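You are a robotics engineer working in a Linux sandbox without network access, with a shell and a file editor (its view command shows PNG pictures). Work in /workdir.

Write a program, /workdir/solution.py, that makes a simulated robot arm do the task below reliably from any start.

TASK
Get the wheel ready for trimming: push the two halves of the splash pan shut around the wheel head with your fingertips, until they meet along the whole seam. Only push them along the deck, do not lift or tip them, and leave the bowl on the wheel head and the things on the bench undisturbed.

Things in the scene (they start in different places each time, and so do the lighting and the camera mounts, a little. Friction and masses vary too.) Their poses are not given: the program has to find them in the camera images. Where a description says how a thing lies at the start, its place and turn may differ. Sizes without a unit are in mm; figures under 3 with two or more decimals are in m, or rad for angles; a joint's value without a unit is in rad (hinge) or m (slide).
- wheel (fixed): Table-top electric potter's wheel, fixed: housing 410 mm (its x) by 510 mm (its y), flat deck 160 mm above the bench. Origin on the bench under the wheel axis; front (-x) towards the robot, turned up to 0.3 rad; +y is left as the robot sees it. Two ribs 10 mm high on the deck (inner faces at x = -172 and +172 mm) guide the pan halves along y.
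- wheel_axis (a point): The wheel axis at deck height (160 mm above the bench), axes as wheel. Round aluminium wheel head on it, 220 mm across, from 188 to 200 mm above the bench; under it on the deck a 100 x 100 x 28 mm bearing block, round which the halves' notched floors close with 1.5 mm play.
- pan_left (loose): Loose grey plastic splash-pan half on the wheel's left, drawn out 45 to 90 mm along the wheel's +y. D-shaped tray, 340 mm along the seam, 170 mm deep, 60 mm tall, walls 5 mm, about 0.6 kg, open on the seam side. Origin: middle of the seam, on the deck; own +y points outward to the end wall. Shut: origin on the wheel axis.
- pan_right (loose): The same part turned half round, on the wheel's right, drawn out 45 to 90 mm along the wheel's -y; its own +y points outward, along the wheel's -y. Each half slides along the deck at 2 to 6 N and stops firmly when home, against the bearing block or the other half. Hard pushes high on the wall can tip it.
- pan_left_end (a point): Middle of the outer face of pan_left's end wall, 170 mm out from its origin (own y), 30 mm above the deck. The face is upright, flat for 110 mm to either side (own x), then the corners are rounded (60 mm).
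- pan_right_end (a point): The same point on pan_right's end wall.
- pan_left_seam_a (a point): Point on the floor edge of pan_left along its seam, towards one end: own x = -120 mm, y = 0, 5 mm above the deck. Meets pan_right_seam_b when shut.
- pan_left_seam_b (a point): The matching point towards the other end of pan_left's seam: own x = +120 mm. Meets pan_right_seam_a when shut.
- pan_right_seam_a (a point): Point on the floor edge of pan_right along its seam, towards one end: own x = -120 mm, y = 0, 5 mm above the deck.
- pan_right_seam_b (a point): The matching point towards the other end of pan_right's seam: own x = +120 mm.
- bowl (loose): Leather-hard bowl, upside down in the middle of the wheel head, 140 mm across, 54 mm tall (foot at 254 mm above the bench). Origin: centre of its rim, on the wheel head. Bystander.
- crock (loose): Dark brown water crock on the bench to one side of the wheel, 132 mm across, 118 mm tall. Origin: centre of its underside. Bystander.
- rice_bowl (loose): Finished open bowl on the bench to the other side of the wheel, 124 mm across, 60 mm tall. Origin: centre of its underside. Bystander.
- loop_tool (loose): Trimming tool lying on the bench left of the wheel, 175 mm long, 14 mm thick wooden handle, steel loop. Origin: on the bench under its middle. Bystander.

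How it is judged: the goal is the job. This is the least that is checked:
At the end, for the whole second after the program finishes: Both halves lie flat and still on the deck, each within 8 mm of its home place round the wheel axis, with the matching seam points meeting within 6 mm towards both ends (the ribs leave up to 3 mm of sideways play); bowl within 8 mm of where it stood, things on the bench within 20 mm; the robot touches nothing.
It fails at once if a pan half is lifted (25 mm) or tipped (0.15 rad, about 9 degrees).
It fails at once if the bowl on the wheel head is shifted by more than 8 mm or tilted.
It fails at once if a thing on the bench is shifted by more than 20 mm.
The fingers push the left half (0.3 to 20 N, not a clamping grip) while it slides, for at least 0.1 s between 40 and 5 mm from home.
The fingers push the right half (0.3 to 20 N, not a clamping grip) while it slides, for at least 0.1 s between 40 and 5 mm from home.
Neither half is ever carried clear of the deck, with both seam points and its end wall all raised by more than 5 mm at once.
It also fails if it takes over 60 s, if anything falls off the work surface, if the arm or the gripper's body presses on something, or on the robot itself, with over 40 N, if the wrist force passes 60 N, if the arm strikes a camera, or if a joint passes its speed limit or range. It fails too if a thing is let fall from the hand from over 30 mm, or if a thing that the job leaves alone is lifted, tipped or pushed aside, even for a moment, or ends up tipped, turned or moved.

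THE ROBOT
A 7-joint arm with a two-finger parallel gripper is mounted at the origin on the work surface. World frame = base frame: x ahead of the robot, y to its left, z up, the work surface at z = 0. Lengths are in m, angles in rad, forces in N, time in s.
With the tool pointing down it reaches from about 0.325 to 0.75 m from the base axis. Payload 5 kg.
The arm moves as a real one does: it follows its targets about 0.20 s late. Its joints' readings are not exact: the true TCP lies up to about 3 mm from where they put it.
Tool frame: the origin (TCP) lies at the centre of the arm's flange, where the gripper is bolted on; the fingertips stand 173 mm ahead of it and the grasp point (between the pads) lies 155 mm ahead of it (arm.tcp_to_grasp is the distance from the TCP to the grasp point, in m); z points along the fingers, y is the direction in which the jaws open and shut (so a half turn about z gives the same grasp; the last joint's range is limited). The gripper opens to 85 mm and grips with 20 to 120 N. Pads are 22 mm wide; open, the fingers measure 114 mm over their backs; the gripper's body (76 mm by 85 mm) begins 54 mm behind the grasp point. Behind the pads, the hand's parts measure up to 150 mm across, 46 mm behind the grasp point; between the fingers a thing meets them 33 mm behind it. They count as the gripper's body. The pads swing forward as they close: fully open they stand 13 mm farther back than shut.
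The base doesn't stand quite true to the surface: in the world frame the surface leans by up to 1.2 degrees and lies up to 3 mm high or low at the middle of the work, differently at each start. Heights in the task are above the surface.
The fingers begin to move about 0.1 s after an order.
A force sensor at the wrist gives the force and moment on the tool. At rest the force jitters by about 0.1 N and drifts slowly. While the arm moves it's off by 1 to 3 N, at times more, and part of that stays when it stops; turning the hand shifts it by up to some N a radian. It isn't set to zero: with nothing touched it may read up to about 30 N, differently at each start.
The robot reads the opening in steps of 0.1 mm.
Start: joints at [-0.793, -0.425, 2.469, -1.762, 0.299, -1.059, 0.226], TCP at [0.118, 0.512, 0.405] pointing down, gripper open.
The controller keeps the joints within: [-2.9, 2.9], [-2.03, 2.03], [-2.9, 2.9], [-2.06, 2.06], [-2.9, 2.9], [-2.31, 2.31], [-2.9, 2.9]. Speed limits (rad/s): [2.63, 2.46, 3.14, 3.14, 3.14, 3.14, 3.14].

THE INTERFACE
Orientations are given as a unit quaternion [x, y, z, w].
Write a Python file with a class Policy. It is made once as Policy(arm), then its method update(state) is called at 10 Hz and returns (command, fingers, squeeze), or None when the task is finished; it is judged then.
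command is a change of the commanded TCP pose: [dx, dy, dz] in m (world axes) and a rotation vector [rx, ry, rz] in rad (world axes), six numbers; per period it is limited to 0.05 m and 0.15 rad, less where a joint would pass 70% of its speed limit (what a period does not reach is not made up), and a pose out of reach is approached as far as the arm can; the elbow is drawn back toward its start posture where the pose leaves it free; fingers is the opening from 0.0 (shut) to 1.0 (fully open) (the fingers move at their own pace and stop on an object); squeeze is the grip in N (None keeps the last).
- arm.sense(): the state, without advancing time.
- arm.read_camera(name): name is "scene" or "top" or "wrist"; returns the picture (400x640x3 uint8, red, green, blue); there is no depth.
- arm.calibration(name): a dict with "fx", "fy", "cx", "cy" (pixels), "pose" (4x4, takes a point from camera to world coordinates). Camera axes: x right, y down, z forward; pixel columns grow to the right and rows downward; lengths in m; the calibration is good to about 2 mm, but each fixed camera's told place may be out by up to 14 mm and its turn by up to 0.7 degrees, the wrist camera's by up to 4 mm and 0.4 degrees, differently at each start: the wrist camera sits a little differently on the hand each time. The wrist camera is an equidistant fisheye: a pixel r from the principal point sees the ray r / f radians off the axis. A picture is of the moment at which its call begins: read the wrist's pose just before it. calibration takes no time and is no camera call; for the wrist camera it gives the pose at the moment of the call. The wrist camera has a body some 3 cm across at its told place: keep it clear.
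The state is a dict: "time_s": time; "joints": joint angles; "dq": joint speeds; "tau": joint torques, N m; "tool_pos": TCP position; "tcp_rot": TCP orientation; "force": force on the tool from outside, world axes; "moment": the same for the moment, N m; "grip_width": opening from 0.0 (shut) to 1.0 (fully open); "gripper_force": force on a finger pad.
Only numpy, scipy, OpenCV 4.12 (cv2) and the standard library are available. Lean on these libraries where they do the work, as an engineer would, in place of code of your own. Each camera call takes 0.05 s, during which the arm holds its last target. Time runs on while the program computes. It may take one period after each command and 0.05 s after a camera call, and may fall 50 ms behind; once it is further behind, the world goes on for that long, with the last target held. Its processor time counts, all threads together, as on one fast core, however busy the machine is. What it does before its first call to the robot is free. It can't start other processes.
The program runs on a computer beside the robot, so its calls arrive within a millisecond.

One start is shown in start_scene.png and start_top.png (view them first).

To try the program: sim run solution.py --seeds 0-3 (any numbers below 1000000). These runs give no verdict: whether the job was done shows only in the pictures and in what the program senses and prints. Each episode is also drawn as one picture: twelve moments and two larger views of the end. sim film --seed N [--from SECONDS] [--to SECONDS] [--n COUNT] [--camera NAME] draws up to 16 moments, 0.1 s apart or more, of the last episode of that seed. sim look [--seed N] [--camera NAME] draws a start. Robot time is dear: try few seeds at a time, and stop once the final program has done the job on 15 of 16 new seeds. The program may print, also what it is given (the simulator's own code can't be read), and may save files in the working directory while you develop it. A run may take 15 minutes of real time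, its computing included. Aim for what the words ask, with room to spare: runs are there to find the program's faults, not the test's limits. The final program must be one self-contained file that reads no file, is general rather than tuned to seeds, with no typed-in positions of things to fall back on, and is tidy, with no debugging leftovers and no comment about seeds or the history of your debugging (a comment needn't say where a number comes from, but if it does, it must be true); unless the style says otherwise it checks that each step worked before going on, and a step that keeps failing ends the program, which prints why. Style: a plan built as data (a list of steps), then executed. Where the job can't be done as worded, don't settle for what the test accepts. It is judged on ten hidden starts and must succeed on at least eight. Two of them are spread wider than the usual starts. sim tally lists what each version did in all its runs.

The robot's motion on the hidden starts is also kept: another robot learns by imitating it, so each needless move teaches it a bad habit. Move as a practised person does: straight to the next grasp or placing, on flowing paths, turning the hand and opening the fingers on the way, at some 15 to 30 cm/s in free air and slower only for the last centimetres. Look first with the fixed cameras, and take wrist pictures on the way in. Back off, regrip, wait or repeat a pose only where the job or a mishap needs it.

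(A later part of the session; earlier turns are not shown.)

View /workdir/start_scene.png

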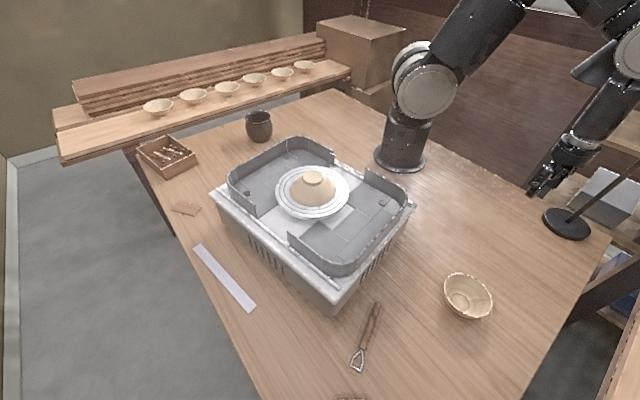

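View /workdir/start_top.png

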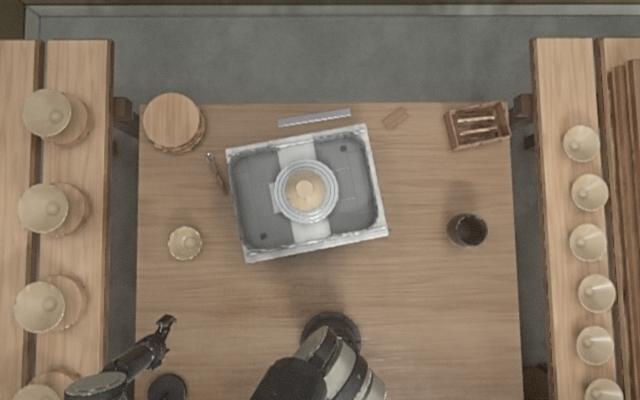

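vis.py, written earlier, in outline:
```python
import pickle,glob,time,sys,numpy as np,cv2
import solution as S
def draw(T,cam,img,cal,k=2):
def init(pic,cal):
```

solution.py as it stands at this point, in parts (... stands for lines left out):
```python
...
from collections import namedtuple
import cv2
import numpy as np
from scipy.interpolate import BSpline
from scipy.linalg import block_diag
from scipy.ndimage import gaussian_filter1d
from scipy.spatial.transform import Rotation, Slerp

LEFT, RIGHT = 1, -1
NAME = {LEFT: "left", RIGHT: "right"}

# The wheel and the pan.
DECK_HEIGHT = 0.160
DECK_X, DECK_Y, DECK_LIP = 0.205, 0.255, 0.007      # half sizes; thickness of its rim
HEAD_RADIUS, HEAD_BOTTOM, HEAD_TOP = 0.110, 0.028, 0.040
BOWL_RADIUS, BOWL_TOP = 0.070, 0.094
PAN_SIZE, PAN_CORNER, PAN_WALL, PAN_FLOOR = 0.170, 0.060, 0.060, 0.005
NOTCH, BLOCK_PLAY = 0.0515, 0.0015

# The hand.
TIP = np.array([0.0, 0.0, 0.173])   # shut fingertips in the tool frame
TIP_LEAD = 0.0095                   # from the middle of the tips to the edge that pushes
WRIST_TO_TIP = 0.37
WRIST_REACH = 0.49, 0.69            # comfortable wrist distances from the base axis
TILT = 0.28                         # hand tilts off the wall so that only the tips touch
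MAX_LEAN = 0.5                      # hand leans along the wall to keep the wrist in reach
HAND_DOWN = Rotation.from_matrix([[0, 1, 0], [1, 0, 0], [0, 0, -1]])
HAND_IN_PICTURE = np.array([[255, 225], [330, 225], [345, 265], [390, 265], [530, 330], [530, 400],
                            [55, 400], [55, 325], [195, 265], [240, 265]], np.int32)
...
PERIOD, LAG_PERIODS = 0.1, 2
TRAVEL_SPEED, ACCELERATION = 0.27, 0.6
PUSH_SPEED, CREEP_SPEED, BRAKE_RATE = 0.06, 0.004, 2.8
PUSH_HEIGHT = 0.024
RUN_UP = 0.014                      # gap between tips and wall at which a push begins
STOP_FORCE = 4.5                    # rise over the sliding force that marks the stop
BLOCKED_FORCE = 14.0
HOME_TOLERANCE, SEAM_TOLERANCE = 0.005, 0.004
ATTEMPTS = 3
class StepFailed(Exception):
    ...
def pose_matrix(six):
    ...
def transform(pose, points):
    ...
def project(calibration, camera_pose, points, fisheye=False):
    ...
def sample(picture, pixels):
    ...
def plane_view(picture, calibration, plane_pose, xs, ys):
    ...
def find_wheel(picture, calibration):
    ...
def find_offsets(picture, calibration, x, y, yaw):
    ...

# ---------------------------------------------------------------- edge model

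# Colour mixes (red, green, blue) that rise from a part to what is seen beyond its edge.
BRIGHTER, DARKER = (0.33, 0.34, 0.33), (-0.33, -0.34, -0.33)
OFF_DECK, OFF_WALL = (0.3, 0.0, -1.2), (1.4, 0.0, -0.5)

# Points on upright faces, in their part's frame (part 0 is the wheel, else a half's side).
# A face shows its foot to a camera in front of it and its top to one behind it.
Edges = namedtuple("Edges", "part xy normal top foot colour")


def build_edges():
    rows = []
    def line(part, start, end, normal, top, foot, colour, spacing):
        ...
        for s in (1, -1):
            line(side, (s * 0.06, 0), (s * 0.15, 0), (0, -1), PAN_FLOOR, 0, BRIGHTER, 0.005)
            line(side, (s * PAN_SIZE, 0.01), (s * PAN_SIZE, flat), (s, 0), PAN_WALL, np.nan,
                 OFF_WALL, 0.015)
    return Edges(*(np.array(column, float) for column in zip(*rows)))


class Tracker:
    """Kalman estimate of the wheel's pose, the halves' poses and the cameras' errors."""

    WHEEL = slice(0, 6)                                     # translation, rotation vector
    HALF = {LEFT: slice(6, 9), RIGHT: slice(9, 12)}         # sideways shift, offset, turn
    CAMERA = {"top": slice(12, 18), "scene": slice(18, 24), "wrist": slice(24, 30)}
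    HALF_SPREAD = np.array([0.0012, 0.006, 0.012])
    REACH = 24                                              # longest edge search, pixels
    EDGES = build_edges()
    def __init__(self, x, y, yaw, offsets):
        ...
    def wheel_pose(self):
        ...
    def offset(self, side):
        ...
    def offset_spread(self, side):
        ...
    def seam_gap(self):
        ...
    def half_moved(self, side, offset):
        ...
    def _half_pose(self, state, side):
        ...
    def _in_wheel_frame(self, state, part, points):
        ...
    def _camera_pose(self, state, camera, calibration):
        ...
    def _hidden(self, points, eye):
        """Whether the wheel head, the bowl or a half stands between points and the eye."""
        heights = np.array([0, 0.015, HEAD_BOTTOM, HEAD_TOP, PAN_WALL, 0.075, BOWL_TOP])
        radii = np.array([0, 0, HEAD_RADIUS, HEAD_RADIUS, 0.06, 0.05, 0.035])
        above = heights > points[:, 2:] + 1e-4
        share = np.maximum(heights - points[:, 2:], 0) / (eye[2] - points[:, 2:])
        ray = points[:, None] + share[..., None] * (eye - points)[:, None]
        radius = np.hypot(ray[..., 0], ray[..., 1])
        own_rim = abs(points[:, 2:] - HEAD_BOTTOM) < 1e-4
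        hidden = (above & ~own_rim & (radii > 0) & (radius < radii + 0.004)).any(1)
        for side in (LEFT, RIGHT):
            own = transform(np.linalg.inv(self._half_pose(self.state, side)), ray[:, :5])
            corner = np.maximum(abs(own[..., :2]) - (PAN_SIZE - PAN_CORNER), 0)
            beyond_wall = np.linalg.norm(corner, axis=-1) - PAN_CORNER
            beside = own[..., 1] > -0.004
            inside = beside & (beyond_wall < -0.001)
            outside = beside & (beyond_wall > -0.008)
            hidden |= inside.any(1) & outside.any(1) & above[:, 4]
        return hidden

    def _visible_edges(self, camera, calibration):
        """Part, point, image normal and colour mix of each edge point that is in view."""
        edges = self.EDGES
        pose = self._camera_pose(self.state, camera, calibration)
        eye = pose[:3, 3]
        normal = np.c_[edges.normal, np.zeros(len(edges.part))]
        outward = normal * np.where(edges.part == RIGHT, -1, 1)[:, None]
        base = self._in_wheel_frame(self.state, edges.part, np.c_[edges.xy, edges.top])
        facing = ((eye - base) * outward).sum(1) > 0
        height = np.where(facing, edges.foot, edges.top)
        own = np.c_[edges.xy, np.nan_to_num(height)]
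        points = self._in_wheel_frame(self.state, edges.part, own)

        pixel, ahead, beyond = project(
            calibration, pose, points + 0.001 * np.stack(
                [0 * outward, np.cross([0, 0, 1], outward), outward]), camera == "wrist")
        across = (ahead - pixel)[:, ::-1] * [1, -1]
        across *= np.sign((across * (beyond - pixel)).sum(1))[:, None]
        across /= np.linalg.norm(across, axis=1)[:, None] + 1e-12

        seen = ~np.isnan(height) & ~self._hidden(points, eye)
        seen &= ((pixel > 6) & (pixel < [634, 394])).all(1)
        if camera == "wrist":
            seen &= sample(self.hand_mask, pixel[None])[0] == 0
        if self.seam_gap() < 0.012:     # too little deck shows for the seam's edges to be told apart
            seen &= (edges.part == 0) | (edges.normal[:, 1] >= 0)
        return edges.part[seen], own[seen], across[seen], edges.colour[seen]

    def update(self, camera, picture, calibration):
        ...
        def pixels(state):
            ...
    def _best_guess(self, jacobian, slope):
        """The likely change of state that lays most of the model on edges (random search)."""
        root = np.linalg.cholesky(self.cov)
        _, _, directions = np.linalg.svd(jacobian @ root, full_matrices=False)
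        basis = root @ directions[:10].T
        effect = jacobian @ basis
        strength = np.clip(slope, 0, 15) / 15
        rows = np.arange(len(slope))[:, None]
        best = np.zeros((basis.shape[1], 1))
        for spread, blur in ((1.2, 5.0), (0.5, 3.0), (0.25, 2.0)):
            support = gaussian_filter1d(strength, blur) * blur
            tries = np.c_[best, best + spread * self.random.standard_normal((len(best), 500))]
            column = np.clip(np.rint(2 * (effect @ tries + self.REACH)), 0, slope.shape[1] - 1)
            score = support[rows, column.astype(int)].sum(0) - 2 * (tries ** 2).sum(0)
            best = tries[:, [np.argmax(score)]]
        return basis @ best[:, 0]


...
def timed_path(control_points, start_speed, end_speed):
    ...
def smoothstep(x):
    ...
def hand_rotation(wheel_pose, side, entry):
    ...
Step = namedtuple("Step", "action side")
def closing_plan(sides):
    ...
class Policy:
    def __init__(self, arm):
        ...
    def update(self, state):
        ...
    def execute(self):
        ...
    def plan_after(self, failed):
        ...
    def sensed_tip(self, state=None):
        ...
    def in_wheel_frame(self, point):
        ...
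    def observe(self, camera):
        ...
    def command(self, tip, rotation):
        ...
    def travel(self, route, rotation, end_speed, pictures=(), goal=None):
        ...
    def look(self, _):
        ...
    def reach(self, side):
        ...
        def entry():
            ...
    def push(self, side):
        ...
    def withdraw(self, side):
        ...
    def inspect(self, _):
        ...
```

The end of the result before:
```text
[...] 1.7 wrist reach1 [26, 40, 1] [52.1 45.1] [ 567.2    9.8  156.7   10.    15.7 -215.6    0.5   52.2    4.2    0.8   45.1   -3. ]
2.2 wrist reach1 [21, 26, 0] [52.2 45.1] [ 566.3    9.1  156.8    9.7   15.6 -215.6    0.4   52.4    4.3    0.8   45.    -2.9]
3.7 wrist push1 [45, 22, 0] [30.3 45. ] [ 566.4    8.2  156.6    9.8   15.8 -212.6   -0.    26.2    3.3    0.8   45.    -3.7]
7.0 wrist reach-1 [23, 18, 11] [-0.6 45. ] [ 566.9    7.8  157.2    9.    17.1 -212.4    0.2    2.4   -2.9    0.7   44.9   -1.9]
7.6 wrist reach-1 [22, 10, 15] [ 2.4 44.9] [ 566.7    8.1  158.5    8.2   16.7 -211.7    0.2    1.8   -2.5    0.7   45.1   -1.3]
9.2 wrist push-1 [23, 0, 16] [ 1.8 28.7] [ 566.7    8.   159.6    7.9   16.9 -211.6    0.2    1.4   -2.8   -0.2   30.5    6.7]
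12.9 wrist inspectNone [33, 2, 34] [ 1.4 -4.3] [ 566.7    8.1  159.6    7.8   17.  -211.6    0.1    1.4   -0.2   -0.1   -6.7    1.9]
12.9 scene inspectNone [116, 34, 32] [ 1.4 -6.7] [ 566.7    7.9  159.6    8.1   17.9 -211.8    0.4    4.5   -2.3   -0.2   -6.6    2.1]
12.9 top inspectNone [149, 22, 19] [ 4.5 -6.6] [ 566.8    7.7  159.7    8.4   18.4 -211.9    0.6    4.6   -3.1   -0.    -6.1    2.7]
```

```bash
cd /workdir; cat > ov.py <<'E'
import pickle,sys,numpy as np,cv2
import solution as S
from vis import draw
log,pics,est=pickle.load(open(sys.argv[1],'rb'))
T=S.Tracker(0,0,0,{1:0,-1:0}); ims=[]
for i in map(int,sys.argv[2:]):
    p=pics[i]; T.state=p[6]
    ims.append(draw(T,*p[:3],1.5) if p[0]=='wrist' else draw(T,*p[:3],4)[450:1050,780:1740])
    print(p[6][12:].round(4))
cv2.imwrite('/tmp/a.png',np.vstack([np.hstack(ims[i:i+2]) for i in range(0,len(ims),2)]))
E
python3 ov.py logs/t001.pkl 4 5 6 7 8 10
```

View /tmp/a.png

```text
[ 0.  0. -0. -0.  0. -0. -0. -0.  0.  0. -0. -0.  0. -0. -0. -0.  0.  0.]
[ 0.  0. -0. -0.  0. -0. -0. -0.  0.  0. -0. -0.  0.  0. -0. -0.  0.  0.]
[ 0.  0. -0. -0.  0. -0. -0. -0.  0.  0. -0. -0. -0.  0. -0. -0.  0.  0.]
[ 0.  0. -0. -0.  0. -0. -0. -0.  0.  0. -0. -0. -0.  0. -0. -0.  0.  0.]
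[ 0.  0. -0. -0.  0. -0. -0. -0.  0.  0. -0. -0. -0.  0. -0. -0.  0.  0.]
[ 0.  0. -0.  0.  0. -0.  0. -0.  0.  0. -0. -0.  0.  0. -0. -0.  0.  0.]
```

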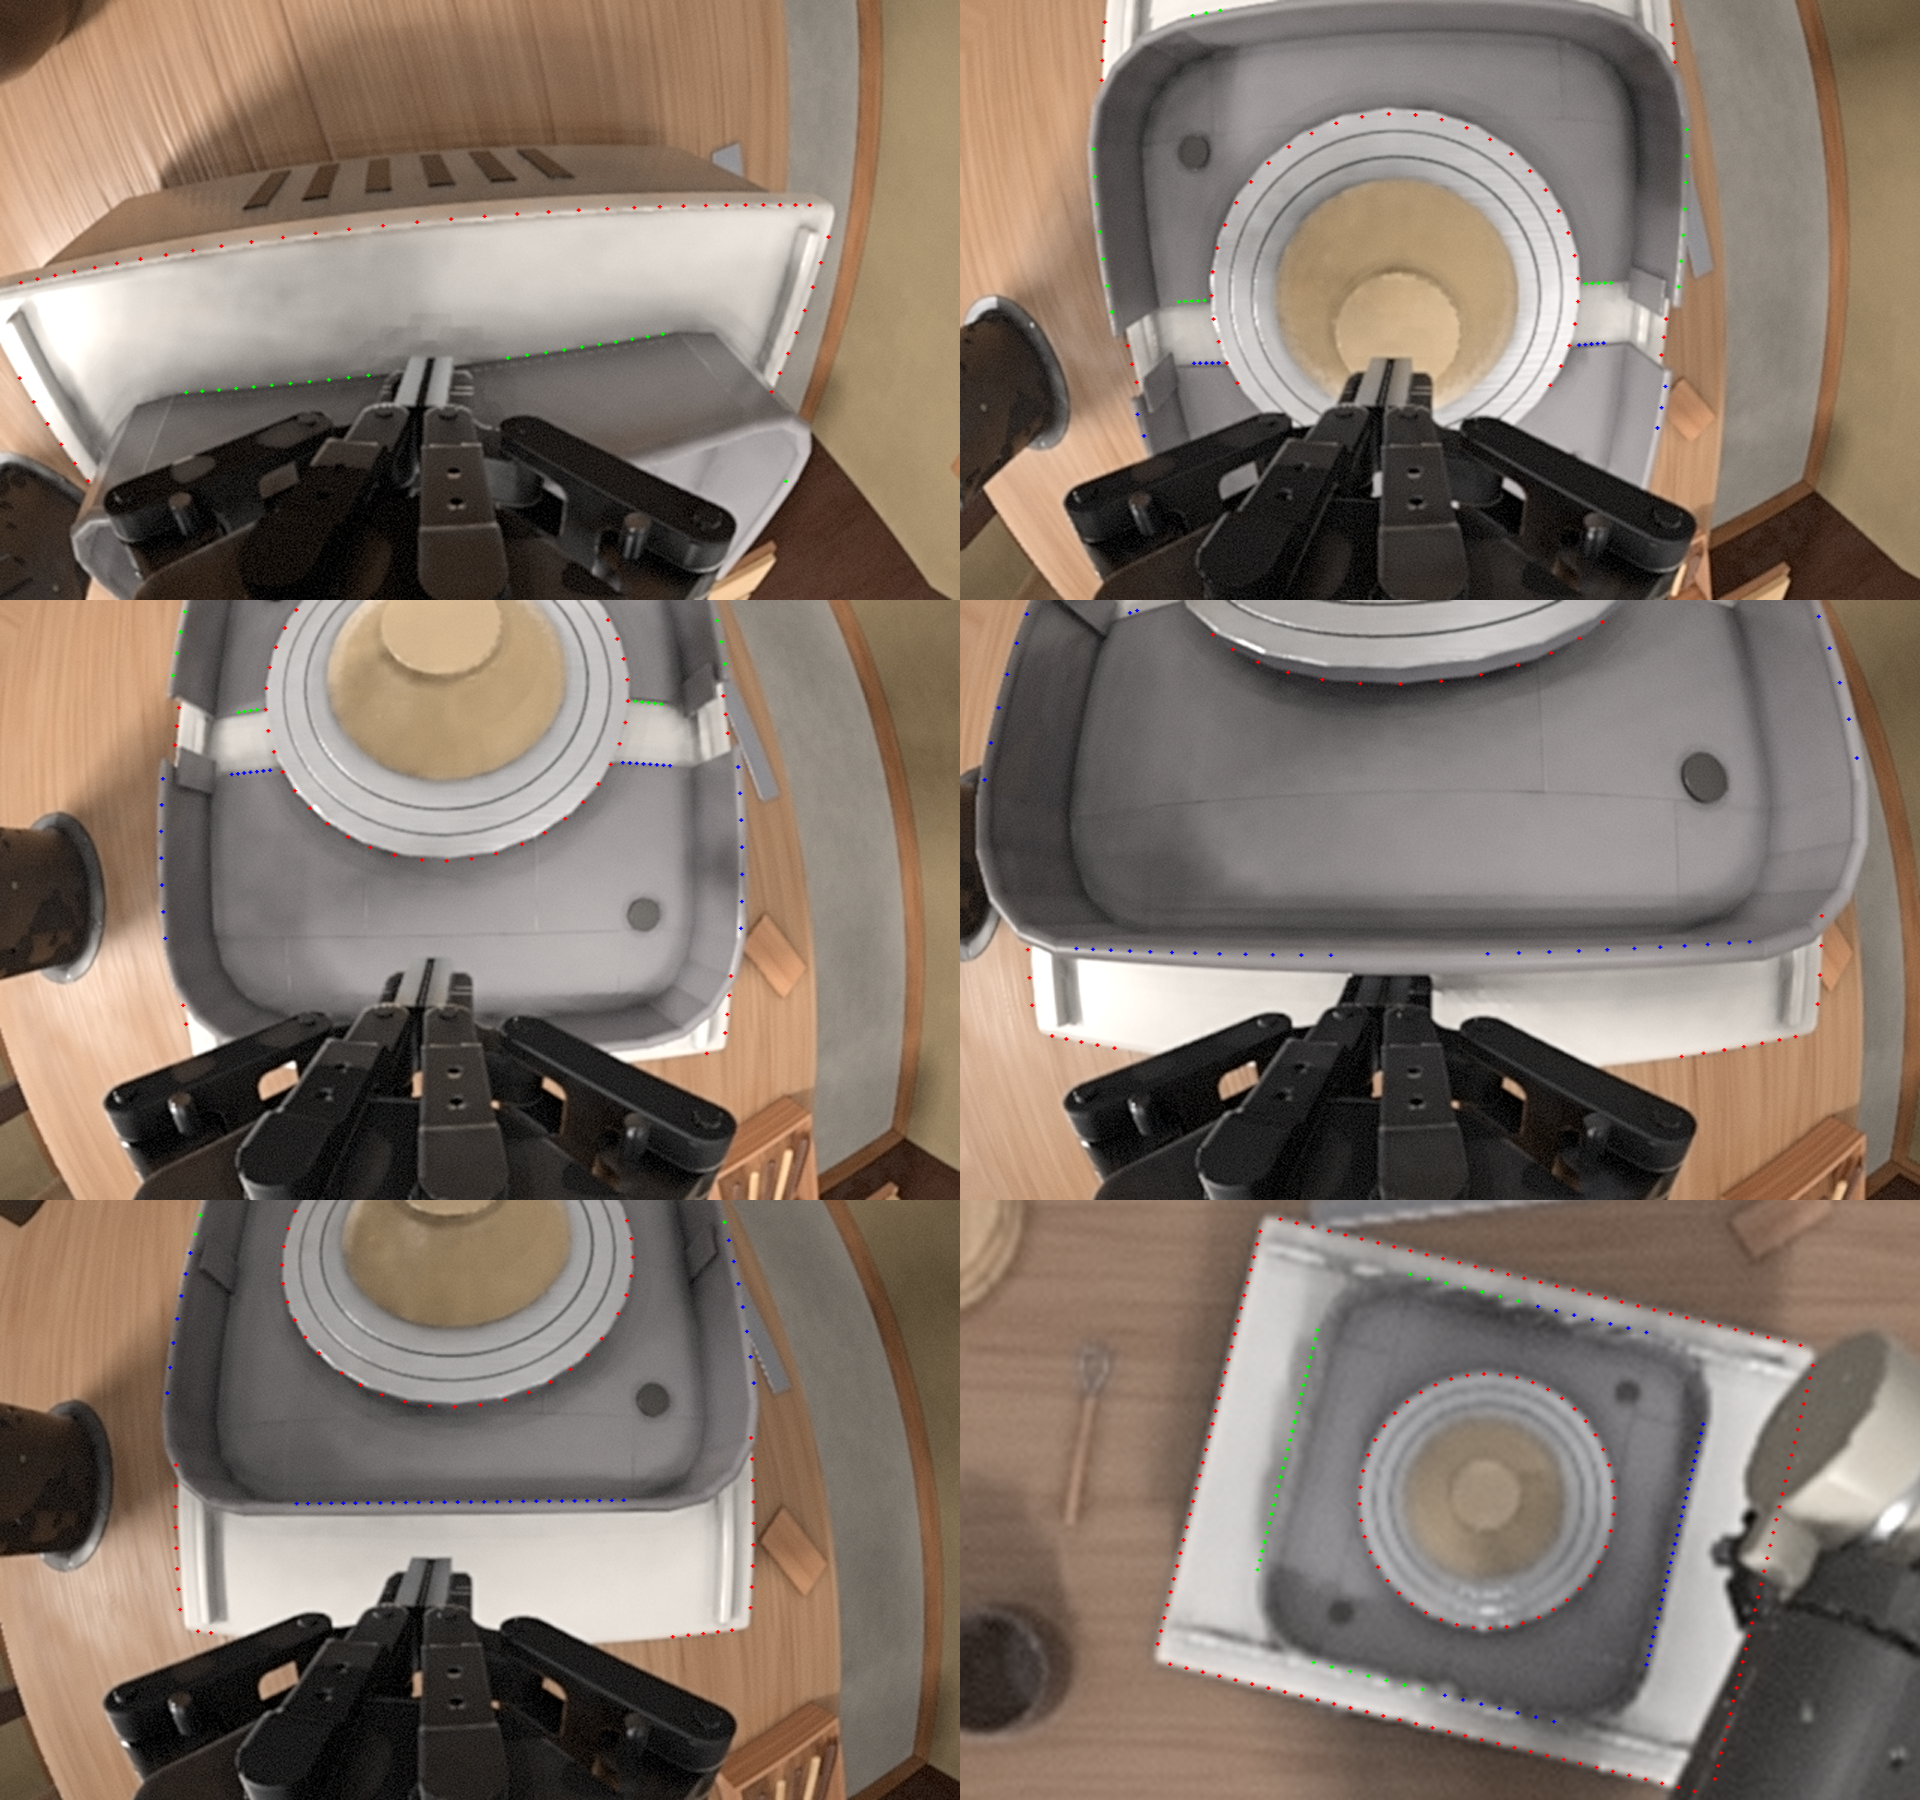

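```bash
cd /workdir; python3 - <<'E'
s=open('solution.py').read()
a=s.index('# Points on upright faces'); b=s.index('class Tracker')
s=s[:a]+'''# Points on the edges of upright faces, in their part's frame (part 0 is the wheel, else a
# half's side). `view` tells on which side of the face a camera must be to make use of one.
Edges = namedtuple("Edges", "part point normal view colour")
FRONT, BEHIND, ANYWHERE = 1, -1, 0


def build_edges():
    rows = []

    def line(part, middle, half_length, normal, view, colour, spacing):
        along = np.cross([0, 0, 1], normal)
        for t in np.linspace(-half_length, half_length, round(2 * half_length / spacing) + 1):
            rows.append((part, middle + t * along, normal, view, colour))

    x, y, z = np.eye(3)
    for out, distance, half_length in ((x, DECK_X, 0.24), (-x, DECK_X, 0.24),
                                       (y, DECK_Y, 0.19), (-y, DECK_Y, 0.19)):
        edge = distance * out
        line(0, edge - DECK_BEVEL * z, half_length, out, ANYWHERE, OFF_DECK, 0.013)
        line(0, edge - DECK_LIP * z, half_length, out, FRONT, OFF_DECK, 0.02)
    for angle in np.linspace(0, 2 * np.pi, 60, endpoint=False):
        out = np.cos(angle) * x + np.sin(angle) * y
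        rows.append((0, HEAD_RADIUS * out + HEAD_TOP * z, out, ANYWHERE, DARKER))
    flat, rim = PAN_SIZE - PAN_CORNER - 0.005, PAN_SIZE + PAN_BEAD
    for side in (LEFT, RIGHT):
        line(side, PAN_SIZE * y, flat, y, FRONT, OFF_WALL, 0.008)
        line(side, rim * y + PAN_WALL * z, flat, y, BEHIND, OFF_WALL, 0.008)
        for out in (x, -x):
            line(side, rim * out + flat / 2 * y + PAN_WALL * z, 0.045, out, BEHIND, OFF_WALL, 0.015)
        for height, view in ((0, FRONT), (PAN_FLOOR, BEHIND)):
            line(side, NOTCH * y + height * z, 0.04, -y, view, BRIGHTER, 0.01)
            for out in (x, -x):
                line(side, 0.105 * out + height * z, 0.045, -y, view, BRIGHTER, 0.005)
    return Edges(*(np.array(column, float) for column in zip(*rows)))


'''+s[b:]
a=s.index('        normal = np.c_[edges.normal'); b=s.index('        pixel, ahead, beyond')
s=s[:a]+'''        outward = edges.normal * np.where(edges.part == RIGHT, -1, 1)[:, None]
        points = self._in_wheel_frame(self.state, edges.part, edges.point)
'''+s[b:]
s=s.replace("seen = ~np.isnan(height) & ~self._hidden(points, eye)","seen = (edges.view * ((eye - points) * outward).sum(1) >= 0) & ~self._hidden(points, eye)")
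s=s.replace("return edges.part[seen], own[seen]","return edges.part[seen], edges.point[seen]")
s=s.replace("""        own_rim = abs(points[:, 2:] - HEAD_BOTTOM) < 1e-4
        hidden = (above & ~own_rim & (radii""","""        hidden = (above & (radii""")
s=s.replace("DECK_X, DECK_Y, DECK_LIP = 0.205, 0.255, 0.007      # half sizes; thickness of its rim","DECK_X, DECK_Y = 0.205, 0.255                       # half sizes\nDECK_BEVEL, DECK_LIP = 0.001, 0.012                 # its upper and lower edges, below its top")
s=s.replace("NOTCH, BLOCK_PLAY = 0.0515, 0.0015","PAN_BEAD = 0.001                                    # overhang of the wall's rounded rim\nNOTCH = 0.0515                                      # depth of the notch in a half's floor")
s=s.replace("strength = np.clip(slope, 0, 15) / 15","strength = np.maximum(slope, 0) / np.maximum(slope.max(1, keepdims=True), 10)")
open('solution.py','w').write(s)
E
cat > replay.py <<'E'
import pickle,sys,glob,numpy as np,cv2
import solution as S
from vis import init,draw
np.set_printoptions(precision=1,suppress=True,linewidth=220)
def stops(log):
    out={}
    for s in(1,-1):
        L=[l for l in log if l['tag']==f'push{s}']; l=L[-1]; out[s]=l['tool_pos']+S.Rotation.from_quat(l['tcp_rot']).apply(S.TIP)
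    return out
def replay(f,mk=init,show=True,hook=None):
    log,pics,est=pickle.load(open(f,'rb')); T=mk(*pics[0][1:3]); st=stops(log); last=''; ims=[];err=[]
    for cam,pic,cal,t,tag,before,after,r,tip in pics:
        ax=T.wheel_pose()[:3,1]; truth=None
        if last.startswith('push'): T.half_moved(int(last[4:]),-0.001)
        if tag.startswith('push'):
            s=int(tag[4:]); T.half_moved(s,s*(tip-T.wheel_pose()[:3,3])@ax-S.PAN_SIZE-S.TIP_LEAD); truth=s*(tip-st[s])@ax-0.0015; pred=T.offset(s)
        if tag.startswith('insp') and not last.startswith('insp'):
            for s in(1,-1): T.half_moved(s,T.offset(s))
        n=len(T._visible_edges(cam,cal)[0]); r=T.update(cam,pic,cal); last=tag
        if truth is not None: err+=[(pred-truth)*1e3,(T.offset(s)-truth)*1e3]
        if tag=='reach-1': left=T.offset(1)*1e3
        if show: print(f'{t:4.1f} {cam:5s} {tag:11s}',n,list(r.values()),T.state[:12]*1e3,T.state[24:]*1e3,'' if truth is None else f'truth {truth*1e3:.1f} pred {pred*1e3:.1f}')
        ims.append(draw(T,cam,pic,cal,1.5) if cam=='wrist' else draw(T,cam,pic,cal,4)[450:1050,780:1740])
    print(f,'pred/pic err L,R',np.array(err),f'left in crossing {left:.1f} final',T.state[[7,10,8,11]]*1e3,f'gap {T.seam_gap()*1e3:.1f}')
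    return T,ims
if __name__=='__main__':
    fs=sys.argv[1:] or sorted(glob.glob('logs/t*'))
    for f in fs: T,ims=replay(f,show=len(fs)==1)
    ims=[ims[i] for i in (2,4,5,7,8,10)]
    cv2.imwrite('/tmp/a.png',np.vstack([np.hstack(ims[i:i+2]) for i in range(0,len(ims),2)]))
E
python3 replay.py
```

View /tmp/a.png

```text
 0.0 top   lookNone    314 [190, 34, 45] [ 571.    11.7  159.4    5.2    9.3 -216.4    0.6   51.3    1.7    0.6   44.8   -1.5] [0. 0. 0. 0. 0. 0.] 
 0.0 scene lookNone    307 [173, 66, 44] [ 570.7   16.6  159.4    8.9   10.  -217.9    1.    50.7    2.9    0.9   44.7   -1.8] [0. 0. 0. 0. 0. 0.] 
 1.7 wrist reach1      121 [31, 21, 0] [ 567.6   15.6  158.7    8.7   15.3 -215.8    1.    50.5    3.1    0.9   44.7   -2.7] [ 0.6 -0.  -0.7 -0.8  2.6  3.4] 
 2.2 wrist reach1      75 [18, 12, 0] [ 566.5   15.7  159.1    8.2   15.7 -215.9    0.9   50.3    2.7    0.9   44.8   -2.8] [ 0.6 -0.6 -0.8 -0.3  2.9  5. ] 
 3.7 wrist push1       83 [29, 21, 0] [ 566.2   12.8  158.     5.2   14.7 -216.1   -0.    22.8    8.4    0.9   44.8   -2.6] [ 1.1 -0.7 -2.8 -0.8  0.5  7.6] truth 25.4 pred 23.7
 7.0 wrist reach-1     100 [50, 12, 6] [ 567.8   12.8  157.2    5.    17.5 -215.4    0.6   -0.7    5.4    0.9   45.    -4.1] [ 0.2 -1.4 -2.6  1.1  0.7  7.4] 
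 7.6 wrist reach-1     99 [47, 14, 16] [ 567.6   12.4  157.6    4.3   16.9 -214.7    0.7   -0.9    7.8    1.2   44.9   -5.6] [ 0.1 -0.8 -2.4  0.2 -0.   7.1] 
 9.2 wrist push-1      71 [26, 0, 32] [ 567.7   12.1  157.7    4.5   17.1 -214.7    0.8   -0.9    7.5   -0.5   34.5   -4. ] [ 0.4 -0.3 -2.2 -0.1  0.3  7.9] truth 33.3 pred 33.2
12.9 wrist inspectNone 105 [50, 4, 35] [ 567.7   12.1  157.7    4.9   16.9 -214.5    0.1   -0.9   -0.1    0.1   -0.7    4.8] [ 0.1 -0.4 -2.4 -0.1 -0.1  8.3] 
12.9 scene inspectNone 286 [182, 33, 24] [ 567.7   12.   157.7    5.3   17.1 -214.6    0.5    1.3   -1.8    0.2   -0.9    4.9] [ 0.2 -0.3 -2.3  0.1 -0.2  8.4] 
12.9 top   inspectNone 278 [167, 17, 35] [ 567.8   12.   157.7    5.4   17.3 -214.6    0.5    1.6   -1.2    0.2   -1.2    5. ] [ 0.4 -0.6 -2.2  0.  -0.4  8.4] 
logs/t001.pkl pred/pic err L,R [-1.6 -2.5 -0.2  1.2] left in crossing -0.9 final [ 1.6 -1.2 -1.2  5. ] gap 1.1
```

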